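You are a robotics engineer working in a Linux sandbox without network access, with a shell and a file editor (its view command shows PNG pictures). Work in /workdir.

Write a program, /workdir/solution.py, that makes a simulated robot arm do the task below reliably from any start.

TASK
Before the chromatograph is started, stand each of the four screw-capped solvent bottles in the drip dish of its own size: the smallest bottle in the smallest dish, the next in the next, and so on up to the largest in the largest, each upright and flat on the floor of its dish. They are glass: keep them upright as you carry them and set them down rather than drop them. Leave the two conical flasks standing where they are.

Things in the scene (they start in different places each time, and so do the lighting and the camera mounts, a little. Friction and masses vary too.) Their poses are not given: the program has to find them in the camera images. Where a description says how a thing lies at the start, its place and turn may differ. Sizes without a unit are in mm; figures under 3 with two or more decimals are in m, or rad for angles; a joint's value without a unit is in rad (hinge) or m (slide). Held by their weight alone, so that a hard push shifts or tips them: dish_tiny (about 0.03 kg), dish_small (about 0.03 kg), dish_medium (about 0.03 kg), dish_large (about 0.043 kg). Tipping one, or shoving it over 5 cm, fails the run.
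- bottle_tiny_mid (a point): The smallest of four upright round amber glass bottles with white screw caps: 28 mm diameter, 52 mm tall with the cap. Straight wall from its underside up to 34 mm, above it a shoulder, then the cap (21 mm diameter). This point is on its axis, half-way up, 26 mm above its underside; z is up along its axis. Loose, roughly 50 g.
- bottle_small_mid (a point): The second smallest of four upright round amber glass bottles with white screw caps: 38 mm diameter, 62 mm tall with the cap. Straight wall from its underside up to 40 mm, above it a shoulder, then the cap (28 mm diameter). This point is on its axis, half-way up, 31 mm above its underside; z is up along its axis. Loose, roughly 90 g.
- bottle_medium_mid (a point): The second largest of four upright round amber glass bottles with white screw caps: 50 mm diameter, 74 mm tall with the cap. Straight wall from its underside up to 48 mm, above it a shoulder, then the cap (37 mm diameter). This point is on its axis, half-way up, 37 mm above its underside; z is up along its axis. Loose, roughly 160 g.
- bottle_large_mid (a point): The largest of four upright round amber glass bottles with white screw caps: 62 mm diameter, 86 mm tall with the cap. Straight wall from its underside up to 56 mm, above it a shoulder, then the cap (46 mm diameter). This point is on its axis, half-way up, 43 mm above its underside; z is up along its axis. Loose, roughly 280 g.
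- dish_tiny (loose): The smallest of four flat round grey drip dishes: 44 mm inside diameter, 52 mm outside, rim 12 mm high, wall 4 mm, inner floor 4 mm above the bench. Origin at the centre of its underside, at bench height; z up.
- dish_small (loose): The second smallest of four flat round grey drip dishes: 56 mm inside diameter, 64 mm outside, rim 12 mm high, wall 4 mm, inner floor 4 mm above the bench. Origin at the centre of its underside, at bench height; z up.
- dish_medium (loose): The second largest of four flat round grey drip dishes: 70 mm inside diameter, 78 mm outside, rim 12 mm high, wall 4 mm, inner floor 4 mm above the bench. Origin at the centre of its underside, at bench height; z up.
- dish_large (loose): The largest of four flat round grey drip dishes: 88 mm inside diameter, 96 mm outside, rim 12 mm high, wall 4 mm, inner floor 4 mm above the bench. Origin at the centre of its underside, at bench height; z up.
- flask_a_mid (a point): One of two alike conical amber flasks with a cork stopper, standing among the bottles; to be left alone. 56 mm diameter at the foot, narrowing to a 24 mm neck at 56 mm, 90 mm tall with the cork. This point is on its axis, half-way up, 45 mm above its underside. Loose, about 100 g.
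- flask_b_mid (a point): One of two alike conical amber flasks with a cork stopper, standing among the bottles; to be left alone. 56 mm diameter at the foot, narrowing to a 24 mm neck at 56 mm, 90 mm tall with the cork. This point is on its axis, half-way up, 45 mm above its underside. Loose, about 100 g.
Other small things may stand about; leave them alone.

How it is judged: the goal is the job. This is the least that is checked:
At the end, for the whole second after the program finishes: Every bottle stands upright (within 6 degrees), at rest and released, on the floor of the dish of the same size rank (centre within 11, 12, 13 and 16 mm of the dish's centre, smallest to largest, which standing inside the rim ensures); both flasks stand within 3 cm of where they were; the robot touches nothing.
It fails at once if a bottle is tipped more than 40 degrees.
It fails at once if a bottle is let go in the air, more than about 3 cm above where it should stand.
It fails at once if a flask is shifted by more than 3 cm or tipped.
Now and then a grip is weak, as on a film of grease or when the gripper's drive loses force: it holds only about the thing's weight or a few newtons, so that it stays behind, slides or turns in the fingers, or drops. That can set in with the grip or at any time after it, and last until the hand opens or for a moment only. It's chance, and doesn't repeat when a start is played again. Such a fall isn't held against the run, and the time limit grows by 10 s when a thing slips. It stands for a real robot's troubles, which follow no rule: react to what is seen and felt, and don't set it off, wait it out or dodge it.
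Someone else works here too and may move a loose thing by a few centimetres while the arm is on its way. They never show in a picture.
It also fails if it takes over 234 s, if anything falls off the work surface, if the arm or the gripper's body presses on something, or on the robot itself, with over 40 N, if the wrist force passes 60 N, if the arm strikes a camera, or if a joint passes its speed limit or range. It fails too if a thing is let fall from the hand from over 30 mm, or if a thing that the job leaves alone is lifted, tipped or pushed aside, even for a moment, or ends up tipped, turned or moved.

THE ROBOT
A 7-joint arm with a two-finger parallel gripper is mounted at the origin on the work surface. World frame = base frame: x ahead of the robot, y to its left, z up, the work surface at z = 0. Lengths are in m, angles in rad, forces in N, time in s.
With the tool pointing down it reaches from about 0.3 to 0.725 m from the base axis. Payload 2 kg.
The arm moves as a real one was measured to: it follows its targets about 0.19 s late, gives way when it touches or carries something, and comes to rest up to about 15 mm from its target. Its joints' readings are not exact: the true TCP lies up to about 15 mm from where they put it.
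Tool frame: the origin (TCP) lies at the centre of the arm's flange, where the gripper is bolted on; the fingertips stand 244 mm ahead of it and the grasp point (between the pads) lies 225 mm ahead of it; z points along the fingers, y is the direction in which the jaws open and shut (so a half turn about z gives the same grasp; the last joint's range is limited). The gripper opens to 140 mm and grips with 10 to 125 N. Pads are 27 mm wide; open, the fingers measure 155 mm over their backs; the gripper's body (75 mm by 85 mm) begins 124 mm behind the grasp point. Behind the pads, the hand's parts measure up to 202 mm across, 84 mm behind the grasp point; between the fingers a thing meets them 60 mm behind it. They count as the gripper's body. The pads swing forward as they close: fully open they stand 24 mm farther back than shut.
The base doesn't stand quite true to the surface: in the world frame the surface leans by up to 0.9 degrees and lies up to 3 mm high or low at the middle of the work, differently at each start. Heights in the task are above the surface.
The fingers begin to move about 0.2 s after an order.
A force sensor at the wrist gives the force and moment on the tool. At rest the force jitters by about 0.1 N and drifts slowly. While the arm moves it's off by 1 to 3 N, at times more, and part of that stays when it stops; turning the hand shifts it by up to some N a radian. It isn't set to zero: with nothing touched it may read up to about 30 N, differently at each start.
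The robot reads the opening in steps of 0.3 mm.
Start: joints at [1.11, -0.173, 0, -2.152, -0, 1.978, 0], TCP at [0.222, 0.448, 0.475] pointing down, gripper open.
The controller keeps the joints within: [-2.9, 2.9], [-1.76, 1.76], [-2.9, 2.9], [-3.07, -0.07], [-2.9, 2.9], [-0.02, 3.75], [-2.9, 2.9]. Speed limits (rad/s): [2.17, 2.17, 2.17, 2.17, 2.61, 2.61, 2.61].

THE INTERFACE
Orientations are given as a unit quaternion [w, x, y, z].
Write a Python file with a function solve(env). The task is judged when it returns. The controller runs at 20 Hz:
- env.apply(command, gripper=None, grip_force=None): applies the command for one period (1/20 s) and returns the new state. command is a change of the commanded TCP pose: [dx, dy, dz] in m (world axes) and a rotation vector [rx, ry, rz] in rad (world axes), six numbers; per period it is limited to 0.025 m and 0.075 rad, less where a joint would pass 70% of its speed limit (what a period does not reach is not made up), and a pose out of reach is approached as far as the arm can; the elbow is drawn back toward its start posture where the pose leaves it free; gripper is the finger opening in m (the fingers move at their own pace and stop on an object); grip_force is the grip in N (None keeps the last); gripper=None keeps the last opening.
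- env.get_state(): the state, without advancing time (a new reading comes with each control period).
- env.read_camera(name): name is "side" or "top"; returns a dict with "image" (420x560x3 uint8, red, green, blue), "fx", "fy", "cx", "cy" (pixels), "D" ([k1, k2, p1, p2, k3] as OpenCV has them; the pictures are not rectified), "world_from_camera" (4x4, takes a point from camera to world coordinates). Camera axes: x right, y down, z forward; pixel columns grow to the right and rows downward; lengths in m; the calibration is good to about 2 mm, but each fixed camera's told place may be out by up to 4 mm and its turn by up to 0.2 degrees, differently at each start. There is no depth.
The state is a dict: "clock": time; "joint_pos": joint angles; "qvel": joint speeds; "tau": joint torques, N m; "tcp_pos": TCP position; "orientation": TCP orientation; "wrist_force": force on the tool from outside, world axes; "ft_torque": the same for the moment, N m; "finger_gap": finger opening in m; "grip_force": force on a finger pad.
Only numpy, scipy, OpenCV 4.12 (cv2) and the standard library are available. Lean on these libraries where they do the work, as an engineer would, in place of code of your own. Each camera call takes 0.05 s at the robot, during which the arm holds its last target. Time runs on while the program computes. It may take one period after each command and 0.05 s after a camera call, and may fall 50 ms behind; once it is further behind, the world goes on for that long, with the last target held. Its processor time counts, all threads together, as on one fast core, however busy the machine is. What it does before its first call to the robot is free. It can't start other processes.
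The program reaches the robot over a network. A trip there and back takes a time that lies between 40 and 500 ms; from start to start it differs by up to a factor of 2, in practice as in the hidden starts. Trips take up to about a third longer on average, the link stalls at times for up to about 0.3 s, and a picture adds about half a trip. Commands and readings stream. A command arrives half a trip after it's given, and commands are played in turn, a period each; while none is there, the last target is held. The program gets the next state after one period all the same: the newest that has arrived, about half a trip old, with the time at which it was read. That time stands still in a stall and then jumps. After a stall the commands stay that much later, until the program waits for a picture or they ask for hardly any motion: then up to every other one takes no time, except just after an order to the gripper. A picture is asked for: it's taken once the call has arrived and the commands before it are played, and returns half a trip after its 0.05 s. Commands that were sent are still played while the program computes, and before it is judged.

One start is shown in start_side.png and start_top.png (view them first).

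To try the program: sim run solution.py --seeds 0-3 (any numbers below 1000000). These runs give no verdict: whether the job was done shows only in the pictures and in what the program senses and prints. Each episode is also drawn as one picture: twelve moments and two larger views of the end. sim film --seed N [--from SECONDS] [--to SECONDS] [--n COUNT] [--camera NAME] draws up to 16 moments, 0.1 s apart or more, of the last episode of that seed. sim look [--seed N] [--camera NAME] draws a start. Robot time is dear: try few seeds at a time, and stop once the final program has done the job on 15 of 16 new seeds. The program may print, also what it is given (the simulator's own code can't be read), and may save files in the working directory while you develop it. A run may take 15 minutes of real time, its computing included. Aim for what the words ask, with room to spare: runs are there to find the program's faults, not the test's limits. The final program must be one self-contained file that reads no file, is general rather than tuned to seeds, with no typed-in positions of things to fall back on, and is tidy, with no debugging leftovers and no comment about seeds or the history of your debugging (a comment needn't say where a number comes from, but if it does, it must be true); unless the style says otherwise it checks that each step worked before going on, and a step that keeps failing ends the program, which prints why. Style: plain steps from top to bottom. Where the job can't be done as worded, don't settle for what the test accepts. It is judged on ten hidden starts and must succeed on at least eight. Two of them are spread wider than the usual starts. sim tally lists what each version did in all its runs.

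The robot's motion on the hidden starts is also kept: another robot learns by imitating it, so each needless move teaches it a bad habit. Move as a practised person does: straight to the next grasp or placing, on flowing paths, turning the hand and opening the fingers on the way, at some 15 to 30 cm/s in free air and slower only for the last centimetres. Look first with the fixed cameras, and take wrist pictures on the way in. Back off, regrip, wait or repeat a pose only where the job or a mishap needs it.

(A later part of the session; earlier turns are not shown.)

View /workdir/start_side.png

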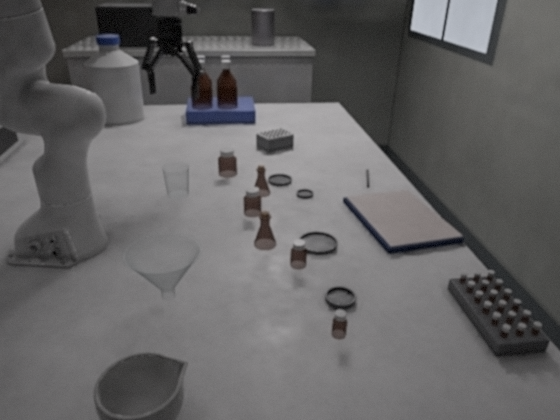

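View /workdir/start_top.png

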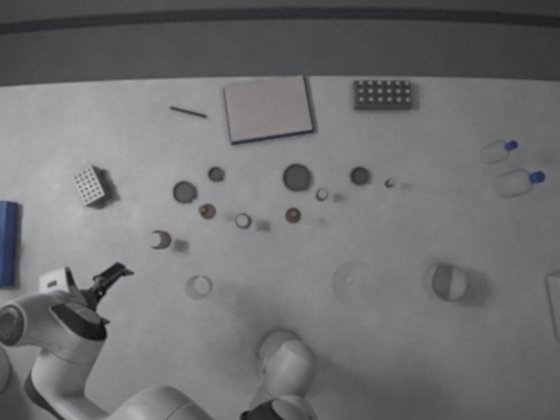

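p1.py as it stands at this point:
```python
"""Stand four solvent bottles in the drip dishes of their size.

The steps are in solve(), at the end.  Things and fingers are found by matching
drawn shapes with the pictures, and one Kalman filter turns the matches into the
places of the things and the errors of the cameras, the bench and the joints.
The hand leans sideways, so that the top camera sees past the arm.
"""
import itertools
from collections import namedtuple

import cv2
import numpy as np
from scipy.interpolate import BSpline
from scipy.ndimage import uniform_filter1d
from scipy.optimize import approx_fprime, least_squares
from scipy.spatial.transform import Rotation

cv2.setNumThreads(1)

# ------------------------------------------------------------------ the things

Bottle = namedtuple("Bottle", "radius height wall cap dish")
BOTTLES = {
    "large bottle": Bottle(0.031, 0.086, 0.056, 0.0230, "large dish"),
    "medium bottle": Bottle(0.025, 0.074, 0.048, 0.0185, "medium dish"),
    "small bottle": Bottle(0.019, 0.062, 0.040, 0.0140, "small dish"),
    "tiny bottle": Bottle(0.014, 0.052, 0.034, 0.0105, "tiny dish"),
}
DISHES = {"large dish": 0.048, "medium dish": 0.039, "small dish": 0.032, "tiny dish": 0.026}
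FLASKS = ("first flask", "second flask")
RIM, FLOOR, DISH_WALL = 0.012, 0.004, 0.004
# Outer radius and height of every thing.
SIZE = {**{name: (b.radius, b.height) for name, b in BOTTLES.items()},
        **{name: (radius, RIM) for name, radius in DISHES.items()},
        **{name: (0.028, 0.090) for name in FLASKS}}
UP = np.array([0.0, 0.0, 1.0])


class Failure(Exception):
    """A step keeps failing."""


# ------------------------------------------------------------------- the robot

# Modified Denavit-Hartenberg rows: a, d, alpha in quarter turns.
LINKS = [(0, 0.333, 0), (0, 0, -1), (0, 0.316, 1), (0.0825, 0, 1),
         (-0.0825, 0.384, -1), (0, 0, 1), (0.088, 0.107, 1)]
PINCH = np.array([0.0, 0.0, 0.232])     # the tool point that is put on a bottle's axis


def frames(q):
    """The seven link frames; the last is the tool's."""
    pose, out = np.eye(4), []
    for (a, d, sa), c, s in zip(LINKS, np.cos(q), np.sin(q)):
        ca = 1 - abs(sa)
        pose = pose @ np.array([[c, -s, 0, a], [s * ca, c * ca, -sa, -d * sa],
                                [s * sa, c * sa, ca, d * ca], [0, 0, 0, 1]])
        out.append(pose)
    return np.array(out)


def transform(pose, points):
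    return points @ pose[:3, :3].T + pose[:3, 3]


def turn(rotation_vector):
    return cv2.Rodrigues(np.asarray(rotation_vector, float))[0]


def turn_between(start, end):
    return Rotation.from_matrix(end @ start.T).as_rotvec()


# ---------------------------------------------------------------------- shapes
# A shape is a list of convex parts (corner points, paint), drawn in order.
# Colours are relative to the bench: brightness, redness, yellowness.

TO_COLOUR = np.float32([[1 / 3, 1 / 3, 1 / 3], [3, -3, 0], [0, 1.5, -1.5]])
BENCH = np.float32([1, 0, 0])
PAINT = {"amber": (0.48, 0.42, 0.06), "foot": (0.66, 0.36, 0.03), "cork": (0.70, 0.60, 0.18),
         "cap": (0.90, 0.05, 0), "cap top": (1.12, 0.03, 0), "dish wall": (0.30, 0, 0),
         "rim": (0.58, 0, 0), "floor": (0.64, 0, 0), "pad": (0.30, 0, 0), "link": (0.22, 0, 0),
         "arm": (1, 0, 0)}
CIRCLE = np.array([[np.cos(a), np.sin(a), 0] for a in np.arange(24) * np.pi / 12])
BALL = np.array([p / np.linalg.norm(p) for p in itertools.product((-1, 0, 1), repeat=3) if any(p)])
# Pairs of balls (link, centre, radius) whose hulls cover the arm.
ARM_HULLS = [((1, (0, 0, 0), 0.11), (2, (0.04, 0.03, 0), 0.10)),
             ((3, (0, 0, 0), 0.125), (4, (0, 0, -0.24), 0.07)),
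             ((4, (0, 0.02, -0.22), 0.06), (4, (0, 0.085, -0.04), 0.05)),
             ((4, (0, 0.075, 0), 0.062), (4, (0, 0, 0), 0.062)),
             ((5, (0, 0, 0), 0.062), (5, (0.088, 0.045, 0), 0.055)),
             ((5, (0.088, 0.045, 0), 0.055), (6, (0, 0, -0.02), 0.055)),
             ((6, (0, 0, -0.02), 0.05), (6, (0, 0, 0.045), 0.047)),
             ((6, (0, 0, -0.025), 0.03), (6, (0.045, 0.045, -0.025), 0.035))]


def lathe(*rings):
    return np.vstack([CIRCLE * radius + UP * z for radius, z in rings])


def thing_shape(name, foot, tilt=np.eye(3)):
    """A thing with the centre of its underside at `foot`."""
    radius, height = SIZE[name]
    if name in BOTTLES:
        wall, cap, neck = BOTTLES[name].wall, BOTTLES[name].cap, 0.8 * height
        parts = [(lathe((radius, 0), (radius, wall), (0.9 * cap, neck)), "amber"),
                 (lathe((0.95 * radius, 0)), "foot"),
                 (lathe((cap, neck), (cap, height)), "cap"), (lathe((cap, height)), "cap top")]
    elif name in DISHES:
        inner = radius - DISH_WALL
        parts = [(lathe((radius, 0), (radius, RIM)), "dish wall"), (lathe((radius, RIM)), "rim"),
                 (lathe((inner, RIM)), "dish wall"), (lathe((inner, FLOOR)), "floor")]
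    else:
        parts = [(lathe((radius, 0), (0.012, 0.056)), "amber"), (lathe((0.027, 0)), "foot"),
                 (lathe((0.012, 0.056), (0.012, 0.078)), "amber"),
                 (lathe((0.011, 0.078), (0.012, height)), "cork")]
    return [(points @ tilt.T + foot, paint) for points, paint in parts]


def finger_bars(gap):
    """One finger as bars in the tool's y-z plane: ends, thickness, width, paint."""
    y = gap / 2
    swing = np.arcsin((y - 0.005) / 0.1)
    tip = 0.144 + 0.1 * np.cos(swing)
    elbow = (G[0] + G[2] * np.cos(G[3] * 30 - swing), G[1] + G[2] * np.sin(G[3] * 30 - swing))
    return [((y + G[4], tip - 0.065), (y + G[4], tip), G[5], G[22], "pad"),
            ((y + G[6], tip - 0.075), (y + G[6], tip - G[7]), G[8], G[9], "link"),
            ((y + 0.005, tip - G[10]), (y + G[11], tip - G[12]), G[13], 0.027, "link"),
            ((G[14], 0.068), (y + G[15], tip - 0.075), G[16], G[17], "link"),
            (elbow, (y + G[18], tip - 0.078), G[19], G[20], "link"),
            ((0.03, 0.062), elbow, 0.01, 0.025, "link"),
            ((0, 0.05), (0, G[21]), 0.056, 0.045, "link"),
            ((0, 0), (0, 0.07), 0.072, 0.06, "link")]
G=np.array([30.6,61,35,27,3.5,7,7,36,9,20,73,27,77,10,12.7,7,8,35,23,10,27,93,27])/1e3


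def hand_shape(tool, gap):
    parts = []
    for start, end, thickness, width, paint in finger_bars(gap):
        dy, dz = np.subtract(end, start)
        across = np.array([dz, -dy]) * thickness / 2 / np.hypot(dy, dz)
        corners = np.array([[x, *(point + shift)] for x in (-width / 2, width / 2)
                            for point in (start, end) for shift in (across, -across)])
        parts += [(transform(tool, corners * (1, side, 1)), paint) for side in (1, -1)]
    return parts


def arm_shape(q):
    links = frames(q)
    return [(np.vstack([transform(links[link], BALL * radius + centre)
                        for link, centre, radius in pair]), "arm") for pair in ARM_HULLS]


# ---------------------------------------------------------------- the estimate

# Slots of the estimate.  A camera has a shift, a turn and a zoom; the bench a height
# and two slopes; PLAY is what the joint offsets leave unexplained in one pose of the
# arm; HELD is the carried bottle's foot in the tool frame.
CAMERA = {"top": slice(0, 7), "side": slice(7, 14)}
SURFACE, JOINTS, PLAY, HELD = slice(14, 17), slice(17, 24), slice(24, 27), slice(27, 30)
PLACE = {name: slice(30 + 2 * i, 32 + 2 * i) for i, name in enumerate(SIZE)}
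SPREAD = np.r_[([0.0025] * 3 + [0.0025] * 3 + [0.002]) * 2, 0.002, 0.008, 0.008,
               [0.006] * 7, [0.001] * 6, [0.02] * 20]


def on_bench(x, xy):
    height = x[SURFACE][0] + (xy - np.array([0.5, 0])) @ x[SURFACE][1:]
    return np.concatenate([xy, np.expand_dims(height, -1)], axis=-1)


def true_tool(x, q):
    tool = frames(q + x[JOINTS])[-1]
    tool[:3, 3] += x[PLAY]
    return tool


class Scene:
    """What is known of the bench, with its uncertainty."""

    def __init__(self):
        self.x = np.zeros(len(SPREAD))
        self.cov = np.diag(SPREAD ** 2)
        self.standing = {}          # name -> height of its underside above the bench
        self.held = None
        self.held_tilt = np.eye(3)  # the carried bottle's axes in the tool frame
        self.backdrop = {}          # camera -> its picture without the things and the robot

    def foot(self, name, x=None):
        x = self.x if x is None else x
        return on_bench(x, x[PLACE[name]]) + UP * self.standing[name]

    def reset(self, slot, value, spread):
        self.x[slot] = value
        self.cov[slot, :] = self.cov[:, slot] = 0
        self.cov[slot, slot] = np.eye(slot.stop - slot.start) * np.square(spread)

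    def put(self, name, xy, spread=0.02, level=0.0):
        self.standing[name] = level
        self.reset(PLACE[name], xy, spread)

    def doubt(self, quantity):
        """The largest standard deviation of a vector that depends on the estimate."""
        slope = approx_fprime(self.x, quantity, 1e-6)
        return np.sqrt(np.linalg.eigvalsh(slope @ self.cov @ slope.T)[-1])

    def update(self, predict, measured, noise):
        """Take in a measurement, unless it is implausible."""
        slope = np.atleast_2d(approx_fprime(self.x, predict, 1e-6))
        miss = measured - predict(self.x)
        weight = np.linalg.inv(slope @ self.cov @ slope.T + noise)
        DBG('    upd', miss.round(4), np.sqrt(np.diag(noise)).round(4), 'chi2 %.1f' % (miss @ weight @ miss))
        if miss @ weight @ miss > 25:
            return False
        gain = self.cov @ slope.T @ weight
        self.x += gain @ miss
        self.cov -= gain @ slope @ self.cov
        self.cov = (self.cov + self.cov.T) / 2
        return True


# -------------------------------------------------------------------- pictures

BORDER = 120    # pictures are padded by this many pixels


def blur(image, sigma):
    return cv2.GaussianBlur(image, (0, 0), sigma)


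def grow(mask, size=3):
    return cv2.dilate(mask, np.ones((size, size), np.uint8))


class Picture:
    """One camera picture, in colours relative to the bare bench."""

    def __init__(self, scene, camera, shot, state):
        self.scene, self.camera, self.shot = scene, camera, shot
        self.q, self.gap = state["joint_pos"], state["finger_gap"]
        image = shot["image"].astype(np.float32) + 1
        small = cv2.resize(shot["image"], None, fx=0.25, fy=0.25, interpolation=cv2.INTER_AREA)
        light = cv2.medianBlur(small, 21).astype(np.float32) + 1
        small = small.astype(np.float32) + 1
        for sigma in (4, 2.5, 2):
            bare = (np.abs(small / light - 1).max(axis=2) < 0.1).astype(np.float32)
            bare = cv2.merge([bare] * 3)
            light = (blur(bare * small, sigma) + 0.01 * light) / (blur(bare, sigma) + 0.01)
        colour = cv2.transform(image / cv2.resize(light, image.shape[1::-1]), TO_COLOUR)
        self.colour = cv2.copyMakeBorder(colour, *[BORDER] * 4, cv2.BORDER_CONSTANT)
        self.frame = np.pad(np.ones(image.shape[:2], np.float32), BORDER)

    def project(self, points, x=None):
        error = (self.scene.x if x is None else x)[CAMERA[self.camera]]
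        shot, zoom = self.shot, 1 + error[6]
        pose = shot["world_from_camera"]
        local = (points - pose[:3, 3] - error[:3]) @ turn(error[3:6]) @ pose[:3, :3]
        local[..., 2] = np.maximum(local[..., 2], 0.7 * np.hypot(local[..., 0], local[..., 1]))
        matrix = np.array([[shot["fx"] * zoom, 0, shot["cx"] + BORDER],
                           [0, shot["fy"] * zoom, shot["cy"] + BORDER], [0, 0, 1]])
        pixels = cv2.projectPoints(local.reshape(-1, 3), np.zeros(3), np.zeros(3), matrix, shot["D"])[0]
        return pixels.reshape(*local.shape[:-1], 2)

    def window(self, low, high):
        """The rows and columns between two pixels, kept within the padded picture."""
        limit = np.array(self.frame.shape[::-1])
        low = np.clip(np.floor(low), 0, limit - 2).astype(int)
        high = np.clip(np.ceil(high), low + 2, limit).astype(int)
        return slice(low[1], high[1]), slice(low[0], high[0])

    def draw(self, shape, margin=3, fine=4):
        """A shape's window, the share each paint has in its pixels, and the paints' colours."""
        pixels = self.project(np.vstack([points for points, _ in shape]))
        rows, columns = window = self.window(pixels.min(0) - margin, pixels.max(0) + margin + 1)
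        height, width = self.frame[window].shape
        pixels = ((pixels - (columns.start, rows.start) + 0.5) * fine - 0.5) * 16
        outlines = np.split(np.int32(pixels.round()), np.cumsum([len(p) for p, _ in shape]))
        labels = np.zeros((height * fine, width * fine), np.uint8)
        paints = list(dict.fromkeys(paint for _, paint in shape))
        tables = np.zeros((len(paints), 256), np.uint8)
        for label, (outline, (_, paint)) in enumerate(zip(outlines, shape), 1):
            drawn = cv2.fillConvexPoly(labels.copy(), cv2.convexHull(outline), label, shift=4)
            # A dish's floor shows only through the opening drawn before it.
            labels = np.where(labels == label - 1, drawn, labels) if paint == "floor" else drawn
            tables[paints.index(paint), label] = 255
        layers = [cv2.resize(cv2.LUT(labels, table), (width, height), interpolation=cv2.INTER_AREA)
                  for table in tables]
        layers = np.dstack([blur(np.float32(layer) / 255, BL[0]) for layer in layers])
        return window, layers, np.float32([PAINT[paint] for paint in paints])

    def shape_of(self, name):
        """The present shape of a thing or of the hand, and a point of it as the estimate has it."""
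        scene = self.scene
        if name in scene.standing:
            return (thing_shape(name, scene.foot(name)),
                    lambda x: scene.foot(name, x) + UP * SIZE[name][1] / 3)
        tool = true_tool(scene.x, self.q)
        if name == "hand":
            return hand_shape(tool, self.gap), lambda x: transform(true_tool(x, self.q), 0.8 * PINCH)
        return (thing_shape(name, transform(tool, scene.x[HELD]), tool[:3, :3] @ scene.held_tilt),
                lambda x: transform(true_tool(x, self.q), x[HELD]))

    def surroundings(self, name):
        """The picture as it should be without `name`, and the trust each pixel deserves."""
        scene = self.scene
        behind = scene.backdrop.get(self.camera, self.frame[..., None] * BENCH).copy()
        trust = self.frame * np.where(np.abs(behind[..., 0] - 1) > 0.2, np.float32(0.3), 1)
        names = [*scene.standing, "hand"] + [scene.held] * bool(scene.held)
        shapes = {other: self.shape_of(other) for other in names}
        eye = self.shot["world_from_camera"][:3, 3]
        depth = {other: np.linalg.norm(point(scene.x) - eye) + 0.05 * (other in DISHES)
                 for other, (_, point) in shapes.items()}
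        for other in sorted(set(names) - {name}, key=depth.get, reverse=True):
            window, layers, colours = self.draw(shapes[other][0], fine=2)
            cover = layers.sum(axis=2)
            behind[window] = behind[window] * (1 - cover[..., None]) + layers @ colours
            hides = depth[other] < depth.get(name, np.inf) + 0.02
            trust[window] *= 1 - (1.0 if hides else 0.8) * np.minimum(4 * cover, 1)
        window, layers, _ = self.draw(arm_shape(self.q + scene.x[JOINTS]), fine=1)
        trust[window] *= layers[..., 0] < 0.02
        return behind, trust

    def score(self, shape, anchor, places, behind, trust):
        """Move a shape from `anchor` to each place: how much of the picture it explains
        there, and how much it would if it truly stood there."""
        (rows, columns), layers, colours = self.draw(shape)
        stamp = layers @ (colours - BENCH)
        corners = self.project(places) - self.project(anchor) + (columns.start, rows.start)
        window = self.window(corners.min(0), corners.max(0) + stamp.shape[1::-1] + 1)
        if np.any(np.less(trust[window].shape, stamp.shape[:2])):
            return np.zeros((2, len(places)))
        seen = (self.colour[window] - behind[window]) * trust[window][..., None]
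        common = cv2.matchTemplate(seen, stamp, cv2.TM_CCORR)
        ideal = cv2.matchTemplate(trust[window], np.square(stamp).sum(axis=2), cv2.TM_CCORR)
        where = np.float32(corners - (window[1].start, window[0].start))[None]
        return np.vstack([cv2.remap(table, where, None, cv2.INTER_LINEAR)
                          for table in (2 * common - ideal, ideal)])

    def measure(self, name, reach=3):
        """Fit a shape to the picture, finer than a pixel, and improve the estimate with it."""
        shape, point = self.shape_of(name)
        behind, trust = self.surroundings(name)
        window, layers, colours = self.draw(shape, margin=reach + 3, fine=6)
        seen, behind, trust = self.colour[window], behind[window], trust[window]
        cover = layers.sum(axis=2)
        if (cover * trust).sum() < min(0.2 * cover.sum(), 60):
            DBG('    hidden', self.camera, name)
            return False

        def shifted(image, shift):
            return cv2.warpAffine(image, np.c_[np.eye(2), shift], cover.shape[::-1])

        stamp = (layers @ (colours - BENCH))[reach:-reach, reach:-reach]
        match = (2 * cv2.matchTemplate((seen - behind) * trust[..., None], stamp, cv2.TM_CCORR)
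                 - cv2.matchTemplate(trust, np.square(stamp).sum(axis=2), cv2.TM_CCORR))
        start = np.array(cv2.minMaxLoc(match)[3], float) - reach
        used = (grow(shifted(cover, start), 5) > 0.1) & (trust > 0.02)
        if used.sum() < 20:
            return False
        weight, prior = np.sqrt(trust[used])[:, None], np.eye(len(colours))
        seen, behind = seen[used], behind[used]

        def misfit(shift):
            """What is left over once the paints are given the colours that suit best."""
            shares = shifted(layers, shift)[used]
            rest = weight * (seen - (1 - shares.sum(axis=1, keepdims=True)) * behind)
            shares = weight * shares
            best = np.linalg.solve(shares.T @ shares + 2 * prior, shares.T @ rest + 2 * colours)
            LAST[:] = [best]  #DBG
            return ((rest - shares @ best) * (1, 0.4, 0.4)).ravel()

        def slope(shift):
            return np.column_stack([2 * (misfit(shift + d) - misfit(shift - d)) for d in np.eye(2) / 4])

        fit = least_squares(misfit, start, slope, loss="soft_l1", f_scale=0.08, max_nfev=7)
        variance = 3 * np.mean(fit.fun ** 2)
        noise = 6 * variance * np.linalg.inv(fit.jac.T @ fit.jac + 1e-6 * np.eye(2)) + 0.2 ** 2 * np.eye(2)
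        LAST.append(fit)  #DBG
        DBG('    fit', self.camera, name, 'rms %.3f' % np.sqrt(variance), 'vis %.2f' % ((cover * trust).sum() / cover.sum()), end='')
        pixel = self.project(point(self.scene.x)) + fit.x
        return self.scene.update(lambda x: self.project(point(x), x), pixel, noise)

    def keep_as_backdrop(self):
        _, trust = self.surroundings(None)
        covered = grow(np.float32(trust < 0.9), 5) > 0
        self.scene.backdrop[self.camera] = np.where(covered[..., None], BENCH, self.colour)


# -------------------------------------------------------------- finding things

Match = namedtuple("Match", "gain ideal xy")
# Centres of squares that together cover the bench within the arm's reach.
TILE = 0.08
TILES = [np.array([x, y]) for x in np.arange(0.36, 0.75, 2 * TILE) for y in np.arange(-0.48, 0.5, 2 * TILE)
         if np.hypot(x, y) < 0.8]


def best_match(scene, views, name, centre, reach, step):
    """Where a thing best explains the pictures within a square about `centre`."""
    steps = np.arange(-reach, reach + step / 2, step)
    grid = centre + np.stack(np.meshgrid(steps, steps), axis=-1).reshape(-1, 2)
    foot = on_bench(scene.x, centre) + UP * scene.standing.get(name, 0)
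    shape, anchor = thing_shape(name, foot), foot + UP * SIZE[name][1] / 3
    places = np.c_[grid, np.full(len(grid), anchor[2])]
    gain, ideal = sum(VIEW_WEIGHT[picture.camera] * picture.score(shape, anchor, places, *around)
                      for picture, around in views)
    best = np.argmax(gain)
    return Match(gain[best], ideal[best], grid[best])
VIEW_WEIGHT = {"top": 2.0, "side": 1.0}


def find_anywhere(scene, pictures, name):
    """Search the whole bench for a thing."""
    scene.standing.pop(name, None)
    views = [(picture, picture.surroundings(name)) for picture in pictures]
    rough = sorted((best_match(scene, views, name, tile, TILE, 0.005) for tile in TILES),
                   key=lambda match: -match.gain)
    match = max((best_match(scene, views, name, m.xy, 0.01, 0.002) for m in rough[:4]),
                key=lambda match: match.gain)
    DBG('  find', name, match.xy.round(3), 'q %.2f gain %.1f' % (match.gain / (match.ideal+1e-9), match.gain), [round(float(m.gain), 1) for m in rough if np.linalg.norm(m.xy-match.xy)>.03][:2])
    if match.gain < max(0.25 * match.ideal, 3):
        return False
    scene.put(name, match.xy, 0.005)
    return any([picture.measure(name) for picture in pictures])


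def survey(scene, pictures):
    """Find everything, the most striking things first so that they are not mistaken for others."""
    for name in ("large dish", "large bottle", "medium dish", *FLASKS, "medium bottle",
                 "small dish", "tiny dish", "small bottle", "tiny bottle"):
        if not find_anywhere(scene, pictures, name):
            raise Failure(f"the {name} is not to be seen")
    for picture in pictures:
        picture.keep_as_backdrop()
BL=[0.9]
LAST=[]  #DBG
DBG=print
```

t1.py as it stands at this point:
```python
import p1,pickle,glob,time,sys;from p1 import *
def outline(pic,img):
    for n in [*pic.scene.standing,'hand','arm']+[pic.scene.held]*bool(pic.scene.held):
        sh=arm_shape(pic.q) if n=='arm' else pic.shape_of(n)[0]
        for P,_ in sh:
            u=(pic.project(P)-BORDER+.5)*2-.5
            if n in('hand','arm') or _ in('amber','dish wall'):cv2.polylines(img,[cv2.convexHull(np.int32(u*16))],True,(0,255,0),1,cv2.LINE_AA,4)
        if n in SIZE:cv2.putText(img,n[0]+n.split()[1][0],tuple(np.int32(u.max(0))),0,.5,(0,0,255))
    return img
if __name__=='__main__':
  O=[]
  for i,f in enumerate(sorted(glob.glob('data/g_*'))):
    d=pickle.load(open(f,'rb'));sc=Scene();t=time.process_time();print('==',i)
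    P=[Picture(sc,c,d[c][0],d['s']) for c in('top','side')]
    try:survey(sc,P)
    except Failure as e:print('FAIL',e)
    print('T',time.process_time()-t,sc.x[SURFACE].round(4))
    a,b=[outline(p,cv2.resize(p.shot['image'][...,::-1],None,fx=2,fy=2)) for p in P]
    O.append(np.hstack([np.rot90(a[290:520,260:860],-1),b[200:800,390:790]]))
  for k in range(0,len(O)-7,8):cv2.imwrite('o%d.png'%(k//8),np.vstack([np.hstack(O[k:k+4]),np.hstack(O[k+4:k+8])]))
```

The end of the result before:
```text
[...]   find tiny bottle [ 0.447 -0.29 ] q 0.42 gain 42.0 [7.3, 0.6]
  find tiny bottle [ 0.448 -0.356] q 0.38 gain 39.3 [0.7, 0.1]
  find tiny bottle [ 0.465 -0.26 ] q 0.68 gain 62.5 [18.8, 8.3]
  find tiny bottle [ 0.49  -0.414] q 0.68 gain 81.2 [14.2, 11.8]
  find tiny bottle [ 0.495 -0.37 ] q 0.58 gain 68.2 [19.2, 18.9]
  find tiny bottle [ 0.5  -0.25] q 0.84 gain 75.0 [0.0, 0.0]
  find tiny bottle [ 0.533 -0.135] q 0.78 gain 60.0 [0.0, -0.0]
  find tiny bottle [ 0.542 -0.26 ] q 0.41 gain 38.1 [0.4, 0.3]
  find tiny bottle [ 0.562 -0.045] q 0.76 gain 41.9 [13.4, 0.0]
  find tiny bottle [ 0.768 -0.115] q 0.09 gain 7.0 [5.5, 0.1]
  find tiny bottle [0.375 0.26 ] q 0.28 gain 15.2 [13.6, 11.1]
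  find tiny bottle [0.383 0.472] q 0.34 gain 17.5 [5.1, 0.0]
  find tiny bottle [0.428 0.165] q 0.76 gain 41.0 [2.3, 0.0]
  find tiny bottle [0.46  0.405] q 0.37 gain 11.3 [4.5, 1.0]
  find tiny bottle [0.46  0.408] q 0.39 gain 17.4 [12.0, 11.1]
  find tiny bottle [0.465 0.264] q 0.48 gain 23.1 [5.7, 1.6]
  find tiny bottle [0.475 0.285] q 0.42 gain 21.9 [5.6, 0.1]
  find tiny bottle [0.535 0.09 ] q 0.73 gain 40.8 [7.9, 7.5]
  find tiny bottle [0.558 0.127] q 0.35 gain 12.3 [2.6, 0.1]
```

```bash
cd /workdir; cat > t2.py <<'E'
import p1,pickle,glob,collections;from p1 import *
np.set_printoptions(precision=2,suppress=True,linewidth=200)
p1.DBG=lambda*a,**k:0
C=collections.defaultdict(list);cost=collections.defaultdict(float);V=[]
def show(p,box):
    b,t=p.surroundings(None);inv=np.linalg.inv(TO_COLOUR)
    f=lambda a:cv2.resize(((a[BORDER:,BORDER:][box]@inv.T)[...,::-1]*180).clip(0,255).astype('u1'),None,fx=4,fy=4,interpolation=0)
    return np.hstack([f(p.colour),f(b),f(2*(p.colour-b)+.7*BENCH)])
if __name__=='__main__':
  for i,f in enumerate(sorted(glob.glob('data/g_*'))):
    d=pickle.load(open(f,'rb'));sc=Scene()
    P=[Picture(sc,c,d[c][0],d['s']) for c in('top','side')]
    try:survey(sc,P)
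    except Failure as e:V.append(show(P[1],np.s_[140:380,215:385]));continue
    for p in P:
      for n in SIZE:
        for b in(.7,1.1,1.3,.9):
          BL[0]=b;x,c=sc.x.copy(),sc.cov.copy();ok=p.measure(n);sc.x,sc.cov=x,c
          cost[p.camera,n.split()[1],b]+=LAST[1].cost
        for k,v in zip(dict.fromkeys(q for _,q in p.shape_of(n)[0]),LAST[0]):C[p.camera,n.split()[1],k].append(v)
  for k,v in C.items():print(k,np.mean(v,0),np.min(v,0),np.max(v,0))
  for k in sorted(cost):print(k,cost[k])
  cv2.imwrite('s.png',np.vstack(V))
E
OMP_NUM_THREADS=1 python3 t2.py; grep -A32 -E "== (9|10)$" log | grep -E "==|find"
```

View /workdir/s.png

```text
('top', 'bottle', 'amber') [0.48 0.15 0.02] [0.36 0.06 0.  ] [0.55 0.29 0.05]
('top', 'bottle', 'foot') [0.57 0.09 0.02] [0.47 0.05 0.01] [0.67 0.19 0.03]
('top', 'bottle', 'cap') [0.93 0.05 0.  ] [ 0.6  -0.01 -0.02] [1.16 0.12 0.03]
('top', 'bottle', 'cap top') [ 1.06 -0.01 -0.01] [ 0.95 -0.08 -0.05] [1.21 0.03 0.03]
('top', 'dish', 'dish wall') [ 0.34 -0.01 -0.01] [ 0.07 -0.05 -0.04] [0.79 0.02 0.01]
('top', 'dish', 'rim') [ 0.45 -0.02 -0.01] [ 0.17 -0.06 -0.05] [0.98 0.03 0.02]
('top', 'dish', 'floor') [ 0.6  -0.02 -0.02] [ 0.49 -0.05 -0.07] [0.75 0.02 0.01]
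('top', 'flask', 'amber') [0.47 0.29 0.06] [0.31 0.2  0.04] [0.68 0.4  0.08]
('top', 'flask', 'foot') [0.57 0.13 0.02] [0.48 0.08 0.01] [0.66 0.23 0.04]
('top', 'flask', 'cork') [0.65 0.28 0.1 ] [0.52 0.2  0.07] [0.75 0.47 0.12]
('side', 'bottle', 'amber') [0.43 0.23 0.04] [0.3  0.12 0.02] [0.54 0.38 0.08]
('side', 'bottle', 'foot') [0.63 0.16 0.03] [0.49 0.09 0.01] [0.76 0.34 0.04]
('side', 'bottle', 'cap') [0.87 0.01 0.  ] [ 0.64 -0.05 -0.02] [1.17 0.07 0.04]
('side', 'bottle', 'cap top') [ 1.05 -0.02 -0.01] [ 0.8  -0.09 -0.04] [1.23 0.02 0.03]
('side', 'dish', 'dish wall') [ 0.41 -0.   -0.01] [ 0.15 -0.04 -0.05] [0.74 0.03 0.01]
('side', 'dish', 'rim') [ 0.66 -0.02 -0.02] [ 0.21 -0.04 -0.06] [0.83 0.01 0.02]
('side', 'dish', 'floor') [ 0.59 -0.02 -0.03] [ 0.41 -0.06 -0.09] [0.78 0.01 0.02]
('side', 'flask', 'amber') [0.41 0.25 0.04] [0.3  0.12 0.02] [0.54 0.37 0.08]
('side', 'flask', 'foot') [0.64 0.17 0.03] [0.55 0.1  0.01] [0.78 0.27 0.05]
('side', 'flask', 'cork') [0.63 0.29 0.1 ] [0.48 0.2  0.06] [0.84 0.47 0.15]
('side', 'bottle', 0.7) 104.12748525329813
('side', 'bottle', 0.9) 102.4991680943908
('side', 'bottle', 1.1) 105.83280776385088
('side', 'bottle', 1.3) 113.93441439333272
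('side', 'dish', 0.7) 112.41034605957246
('side', 'dish', 0.9) 108.02962322407357
('side', 'dish', 1.1) 108.15780074303937
('side', 'dish', 1.3) 113.27016267881882
('side', 'flask', 0.7) 58.911461920024266
('side', 'flask', 0.9) 58.6891366071138
('side', 'flask', 1.1) 61.96898474498078
('side', 'flask', 1.3) 68.17479760331533
('top', 'bottle', 0.7) 27.24783143468185
('top', 'bottle', 0.9) 27.109563416058474
('top', 'bottle', 1.1) 30.62062412184838
('top', 'bottle', 1.3) 36.937366440024654
('top', 'dish', 0.7) 78.45520375624258
('top', 'dish', 0.9) 67.71169074796676
('top', 'dish', 1.1) 59.38574031801658
('top', 'dish', 1.3) 54.81526680148843
('top', 'flask', 0.7) 12.588133503917515
('top', 'flask', 0.9) 12.652478816020576
('top', 'flask', 1.1) 14.524841777123065
('top', 'flask', 1.3) 17.791803065499753
== 9
  find large dish [ 0.615 -0.31 ] q 0.86 gain 404.1 [72.0, 21.4]
  find large bottle [ 0.477 -0.385] q 0.43 gain 193.2 [0.5, -0.1]
  find medium dish [0.62  0.325] q 0.63 gain 120.2 [82.4, 75.4]
  find first flask [0.438 0.24 ] q 0.33 gain 85.6 [61.9, 18.1]
  find second flask [ 0.457 -0.24 ] q 0.13 gain 50.9 [-2.2, -2.4]
== 10
  find large dish [ 0.602 -0.293] q 0.78 gain 362.8 [96.7, 94.7]
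  find large bottle [ 0.452 -0.198] q 0.68 gain 239.7 [36.7, 27.4]
  find medium dish [0.54  0.055] q 0.83 gain 184.2 [95.6, 51.5]
  find first flask [ 0.442 -0.115] q 0.60 gain 138.8 [118.6, 116.6]
  find second flask [0.41  0.234] q 0.49 gain 127.4 [-0.0, -6.3]
  find medium bottle [0.413 0.099] q 0.58 gain 94.2 [-0.0, -2.2]
  find small dish [ 0.59  -0.055] q 0.93 gain 162.7 [48.0, 18.4]
  find tiny dish [0.555 0.38 ] q 0.81 gain 78.5 [45.7, 40.7]
  find small bottle [ 0.47  -0.445] q 0.60 gain 124.3 [0.1, 0.0]
  find tiny bottle [ 0.768 -0.115] q 0.09 gain 7.0 [5.5, 0.1]
== 11
  find large dish [0.475 0.19 ] q 1.10 gain 315.0 [277.3, 196.5]
```

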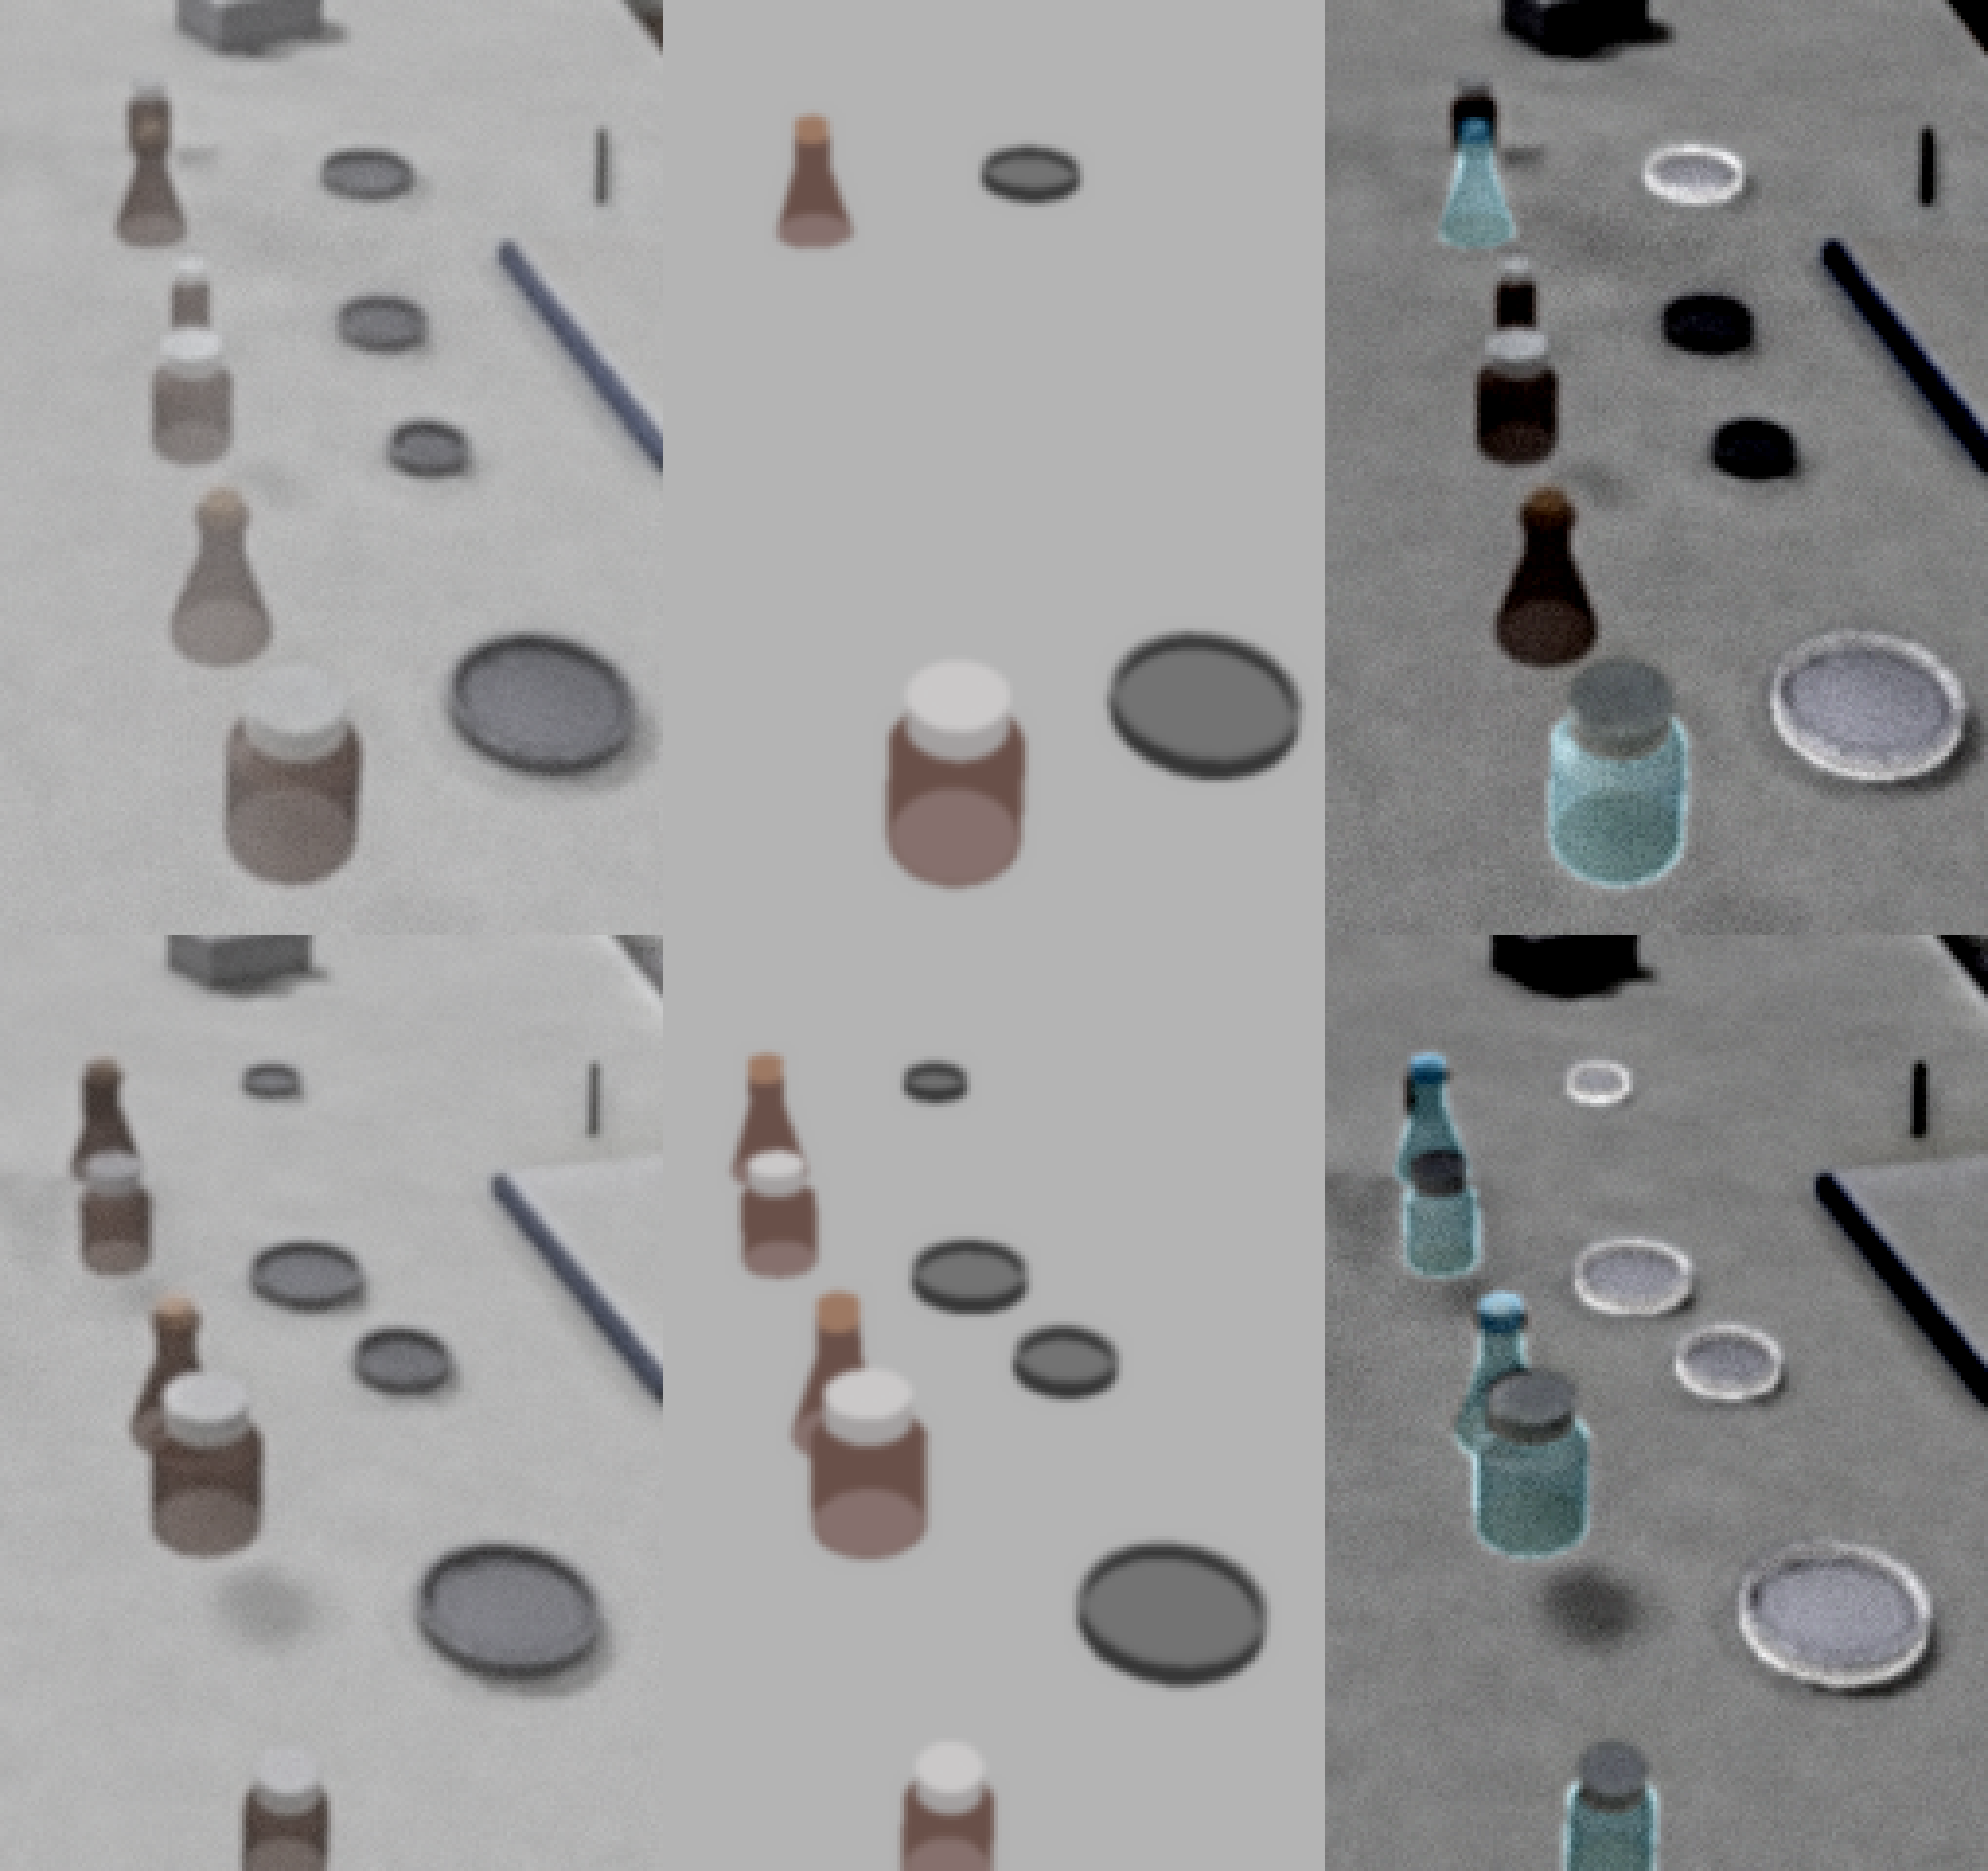

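```bash
cd /workdir; cat > ed.py <<'E'
import re
def sub(s,a,b):
    assert s.count(a)==1,(s.count(a),a); return s.replace(a,b)
def cut(s,a,b,new):
    i=s.index(a);j=s.index(b,i);return s[:i]+new+s[j:]
E
cat > e.py <<'E'
from ed import *
s=open('p1.py').read()
s=cut(s,'TO_COLOUR =','CIRCLE =','''TO_COLOUR = np.float32([[1 / 3, 1 / 3, 1 / 3], [4, -4, 0], [0, 2, -2]])
BENCH = np.float32([1, 0, 0])
PAINT = {"amber": (0.46, 0.28, 0.05), "foot": (0.61, 0.19, 0.03), "cork": (0.66, 0.36, 0.13),
         "cap": (0.90, 0.02, 0), "cap top": (1.07, 0, 0), "dish wall": (0.40, 0, 0),
         "rim": (0.58, -0.02, -0.02), "floor": (0.60, -0.03, -0.03),
         "pad": (0.30, 0, 0), "link": (0.22, 0, 0), "arm": (1, 0, 0)}
''')
s=sub(s,'BORDER = 120 ','BORDER = 60  ')
s=cut(s,'    def score(','    def measure','''    def score(self, shape, anchor, places, behind, trust):
        """Move a shape from `anchor` to each place.  Returns, as contrast times area: what it
        explains of the picture, what there is to explain, and how much of it would show."""
        (rows, columns), layers, colours = self.draw(shape)
        stamp = layers @ (colours - BENCH)
        corners = self.project(places) - self.project(anchor) + (columns.start, rows.start)
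        window = self.window(corners.min(0), corners.max(0) + stamp.shape[1::-1] + 1)
        trust = trust[window]
        if np.any(np.less(trust.shape, stamp.shape[:2])):
            return np.zeros((3, len(places)))
        seen = self.colour[window] - behind[window]
        vicinity = grow(np.float32(layers.sum(axis=2) > 0.2), 5)
        common, present, showing = (cv2.matchTemplate(image, kernel, cv2.TM_CCORR) for image, kernel in (
            (seen * trust[..., None], stamp), (energy(seen) * trust, vicinity), (trust, energy(stamp))))
        contrast = np.clip(common / (showing + 0.01), 0.65, 1.2)
        explained = 2 * contrast * common - contrast ** 2 * showing
        where = np.float32(corners - (window[1].start, window[0].start))[None]
        pixel_cm = 100 * np.linalg.norm(anchor - self.eye) / self.shot["fx"]
        return pixel_cm ** 2 * np.vstack([cv2.remap(table, where, None, cv2.INTER_LINEAR)
                                          for table in (explained, present, showing)])

''')
s=sub(s,'class Picture:','''def energy(image):
    return np.einsum("ijk,ijk->ij", image, image)


class Picture:''')
s=sub(s,'''        eye = self.shot["world_from_camera"][:3, 3]\n''','')
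s=sub(s,'point(scene.x) - eye','point(scene.x) - self.eye')
s=sub(s,'''        image = shot["image"].astype''','''        self.eye = shot["world_from_camera"][:3, 3]
        self.sketches = {}
        image = shot["image"].astype''')
s=cut(s,'        local[..., 2] = np.max','    def window','''        ray = local[..., :2] / np.maximum(local[..., 2:], 0.1)
        k1, k2, p1, p2, k3 = shot["D"]
        r2 = np.minimum(np.square(ray).sum(axis=-1, keepdims=True), 2)
        ray = ray * (1 + r2 * (k1 + r2 * (k2 + r2 * k3)) + 2 * ray @ [[p2], [p1]]) + r2 * (p2, p1)
        return ray * zoom * (shot["fx"], shot["fy"]) + (shot["cx"] + BORDER, shot["cy"] + BORDER)

''')
s=cut(s,'    def shape_of','    def score','''    def anchor(self, name, x):
        """The point by which a thing, or the hand, is followed."""
        if name in self.scene.standing:
            return self.scene.foot(name, x) + UP * SIZE[name][1] / 3
        return transform(true_tool(x, self.q), x[HELD] if name in SIZE else 0.8 * PINCH)

    def shape(self, name):
        scene = self.scene
        if name in scene.standing:
            return thing_shape(name, scene.foot(name))
        if name == "arm":
            return arm_shape(self.q)
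        tool = true_tool(scene.x, self.q)
        if name == "hand":
            return hand_shape(tool, self.gap)
        return thing_shape(name, transform(tool, scene.x[HELD]), tool[:3, :3] @ scene.held_tilt)

    def sketch(self, name, anchor):
        """A rough drawing, kept until the thing is found elsewhere."""
        if name not in self.sketches or np.linalg.norm(self.sketches[name][0] - anchor) > 0.003:
            window, layers, colours = self.draw(self.shape(name), fine=1 if name == "arm" else 3)
            self.sketches[name] = anchor, (window, layers.sum(axis=2), layers @ colours)
        return self.sketches[name][1]

    def surroundings(self, name):
        """The picture as it should be without `name`, and the trust each pixel deserves."""
        scene = self.scene
        if self.camera not in scene.backdrop:
            scene.backdrop[self.camera] = self.frame[..., None] * BENCH, self.frame
        behind, trust = (image.copy() for image in scene.backdrop[self.camera])
        anchors = {other: self.anchor(other, scene.x)
                   for other in [*scene.standing, "hand", scene.held] if other}
        depth = {other: np.linalg.norm(anchor - self.eye) + 0.05 * (other in DISHES)
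                 for other, anchor in anchors.items()}
        anchors["arm"], depth["arm"] = self.eye, 0
        for other in sorted(anchors.keys() - {name}, key=depth.get, reverse=True):
            window, cover, colour = self.sketch(other, anchors[other])
            hides = depth[other] < depth.get(name, np.inf) + 0.02
            if not hides:
                behind[window] = behind[window] * (1 - cover[..., None]) + colour
            trust[window] *= 1 - (1.0 if hides else 0.8) * np.minimum(4 * cover, 1)
        return behind, trust

''')
s=sub(s,"        shape, point = self.shape_of(name)\n","")
s=sub(s,"self.draw(shape, margin=reach + 3, fine=6)","self.draw(self.shape(name), margin=reach + 3, fine=6)")
s=sub(s,"trust, np.square(stamp).sum(axis=2), cv2","trust, energy(stamp), cv2")
s=sub(s,"point(self.scene.x))","self.anchor(name, self.scene.x))")
s=sub(s,"point(x), x)","self.anchor(name, x), x)")
s=cut(s,"            drawn = cv2.fill","            tables[paints",'''            if paint == "floor":    # it shows only through the opening drawn before it
                drawn = cv2.fillConvexPoly(labels.copy(), cv2.convexHull(outline), label, shift=4)
                labels = np.where(labels == label - 1, drawn, labels)
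            else:
                cv2.fillConvexPoly(labels, cv2.convexHull(outline), label, shift=4)
''')
s=cut(s,"        self.scene.backdrop[self.camera] = np.where","def survey",'''        backdrop = np.where(covered[..., None], BENCH, self.colour)
        clutter = grow(np.float32(np.abs(backdrop[..., 0] - 1) > 0.2))
        self.scene.backdrop[self.camera] = backdrop, self.frame * (1 - 0.7 * clutter)


# -------------------------------------------------------------- finding things

Match = namedtuple("Match", "merit quality showing place")
REACH = (0.30, 0.78)


def grid(centre, reach, step):
    """Points in a rectangle about `centre`."""
    steps = [np.arange(-r, r + step / 2, step) for r in np.broadcast_to(reach, 2)]
    return centre + np.stack(np.meshgrid(*steps), axis=-1).reshape(-1, 2)


def rate(views, shape, anchor, places):
    """How well a shape fits at each place; quality is 1 if it explains all that is seen there."""
    explained, present, showing = sum(picture.score(shape, anchor, places, *around)
                                      for picture, around in views)
    quality = explained / (present + 0.15)
    return Match(explained * np.clip(quality, 0, 1) ** 2, quality, showing, places)


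def rate_standing(scene, views, name, centre, reach, step):
    foot = on_bench(scene.x, centre) + UP * scene.standing.get(name, 0)
    anchor = foot + UP * SIZE[name][1] / 3
    places = np.insert(grid(centre, reach, step), 2, anchor[2], axis=1)
    return rate(views, thing_shape(name, foot), anchor, places)


def best_of(*ratings):
    fields = [np.concatenate(field) for field in zip(*ratings)]
    return Match(*(field[np.argmax(fields[0])] for field in fields))


def find_anywhere(scene, pictures, name):
    """Search all within reach from above, then weigh the likeliest places in both pictures."""
    scene.standing.pop(name, None)
    views = [(picture, picture.surroundings(name)) for picture in pictures]
    above = [view for view in views if view[0].camera == "top"]
    strips = [rate_standing(scene, above, name, np.array([0.52, y]), (0.24, 0.112), 0.004)
              for y in np.linspace(-0.448, 0.448, 5)]
    merit, _, _, places = (np.concatenate(field) for field in zip(*strips))
    places = places[:, :2]
    distance = np.linalg.norm(places, axis=1)
    merit[(distance < REACH[0]) | (distance > REACH[1])] = -1
    ratings, least = [], 0.03 * merit.max()
    while len(ratings) < 6 and merit.max() >= least:
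        place = places[np.argmax(merit)]
        merit[np.linalg.norm(places - place, axis=1) < 0.04] = -1
        ratings.append(rate_standing(scene, views, name, place, 0.012, 0.002))
    match = best_of(*ratings)
    DBG('  find', name, match.place[:2].round(3), 'q %.2f merit %.2f' % (match.quality, match.merit), 'second %.2f' % (sorted([0] + [r.merit.max() for r in ratings])[-2] / match.merit))
    if match.quality < 0.25:
        return False
    scene.put(name, match.place[:2], 0.005)
    return any([picture.measure(name) for picture in pictures])


''')
open('p1.py','w').write(s)
E
python3 e.py; sed -i 's/pic.shape_of(n)\[0\]/pic.shape(n)/' t1.py; export OMP_NUM_THREADS=1;  python3 -m cProfile -o prof t1.py > log; grep -E "FAIL|^T" log | head -4; grep FAIL log;grep find log | sed 's/.*find \(.*\) q \(.*\)/\2 \1/' | sort -n | head -8;  grep find log | grep -v "first flask"| awk '{print $NF,$0}' | sort -rn | head -12; grep chi2 log | awk '{print $NF,$0}' | sort -rn | head -5; python3 -c "
import pstats;pstats.Stats('prof').sort_stats('cumtime').print_stats(28)" | cut -c1-130 | tail -30
```

```text
T 1.5663083340000001 [ 0.0004 -0.001   0.0047]
T 1.462480395 [-0.0001 -0.0079  0.0077]
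T 1.3600650079999994 [-0.0006 -0.0161  0.0006]
T 1.4555766390000002 [-0.0001  0.0117 -0.0019]
FAIL the tiny bottle is not to be seen
0.24 merit 0.08 second 0.51 tiny bottle [ 0.748 -0.104]
0.31 merit 0.25 second 0.97 tiny bottle [0.72  0.016]
0.69 merit 0.34 second 0.27 tiny bottle [0.406 0.33 ]
0.73 merit 7.77 second 0.30 second flask [0.436 0.176]
0.73 merit 8.84 second 0.65 large dish [0.656 0.3  ]
0.74 merit 4.23 second 0.13 tiny dish [0.592 0.084]
0.74 merit 6.77 second 0.10 second flask [0.414 0.074]
0.77 merit 4.40 second 0.36 tiny dish [0.588 0.026]
0.97   find tiny bottle [0.72  0.016] q 0.31 merit 0.25 second 0.97
0.93   find small dish [0.604 0.096] q 0.94 merit 7.79 second 0.93
0.90   find tiny dish [0.588 0.324] q 0.93 merit 5.38 second 0.90
0.85   find medium dish [0.622 0.072] q 0.78 merit 6.76 second 0.85
0.79   find medium dish [ 0.606 -0.296] q 0.94 merit 12.84 second 0.79
0.65   find medium dish [0.56  0.364] q 0.92 merit 11.67 second 0.65
0.65   find large dish [0.656 0.3  ] q 0.73 merit 8.84 second 0.65
0.63   find medium dish [0.62  0.324] q 0.83 merit 6.69 second 0.63
0.63   find large dish [ 0.596 -0.124] q 0.92 merit 15.26 second 0.63
0.62   find tiny dish [0.648 0.272] q 0.95 merit 7.21 second 0.62
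0.62   find large dish [0.52  0.272] q 0.86 merit 10.77 second 0.62
0.60   find medium dish [0.544 0.18 ] q 0.94 merit 12.39 second 0.60
70.3     fit side tiny dish rms 0.269 vis 1.00    upd [-4.9996  6.7626] [1.1394 0.8343] chi2 70.3
45.2     fit side second flask rms 0.222 vis 1.00    upd [0.0184 4.5646] [0.5186 0.6263] chi2 45.2
20.8     fit side second flask rms 0.209 vis 1.00    upd [0.0219 3.3666] [0.4805 0.6796] chi2 20.8
20.4     fit side second flask rms 0.108 vis 1.00    upd [0.1875 2.4468] [0.2597 0.3791] chi2 20.4
17.3     fit side second flask rms 0.059 vis 0.90    upd [-0.4136  1.7017] [0.226  0.2921] chi2 17.3
    550/1    0.020    0.000   37.781   37.781 {built-in method builtins.exec}
        1    0.020    0.020   37.781   37.781 t1.py:1(<module>)
       24    0.034    0.001   33.753    1.406 /workdir/p1.py:469(survey)
      240    1.077    0.004   33.008    0.138 /workdir/p1.py:445(find_anywhere)
     2476    0.097    0.000   17.788    0.007 /workdir/p1.py:433(rate_standing)
     2476    0.103    0.000   16.199    0.007 /workdir/p1.py:425(rate)
     2476    0.049    0.000   16.046    0.006 {built-in method builtins.sum}
     6228    0.046    0.000   15.996    0.003 /workdir/p1.py:427(<genexpr>)
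     3752    1.610    0.000   15.951    0.004 /workdir/p1.py:341(score)
      478    0.210    0.000   10.205    0.021 /workdir/p1.py:362(measure)
    12210    9.012    0.001    9.012    0.001 {matchTemplate}
    15008    0.038    0.000    8.552    0.001 /workdir/p1.py:353(<genexpr>)
     1004    0.904    0.001    3.697    0.004 /workdir/p1.py:322(surroundings)
    40669    2.553    0.000    3.533    0.000 /workdir/p1.py:258(project)
     4820    0.679    0.000    3.307    0.001 /workdir/p1.py:276(draw)
      477    0.082    0.000    3.013    0.006 /workdir/p1.py:206(update)
   110300    2.388    0.000    2.388    0.000 {method 'reduce' of 'numpy.ufunc' objects}
    10051    0.909    0.000    2.212    0.000 /workdir/p1.py:385(misfit)
    678/1    0.016    0.000    2.094    2.094 <frozen importlib._bootstrap>:1349(_find_and_load)
```

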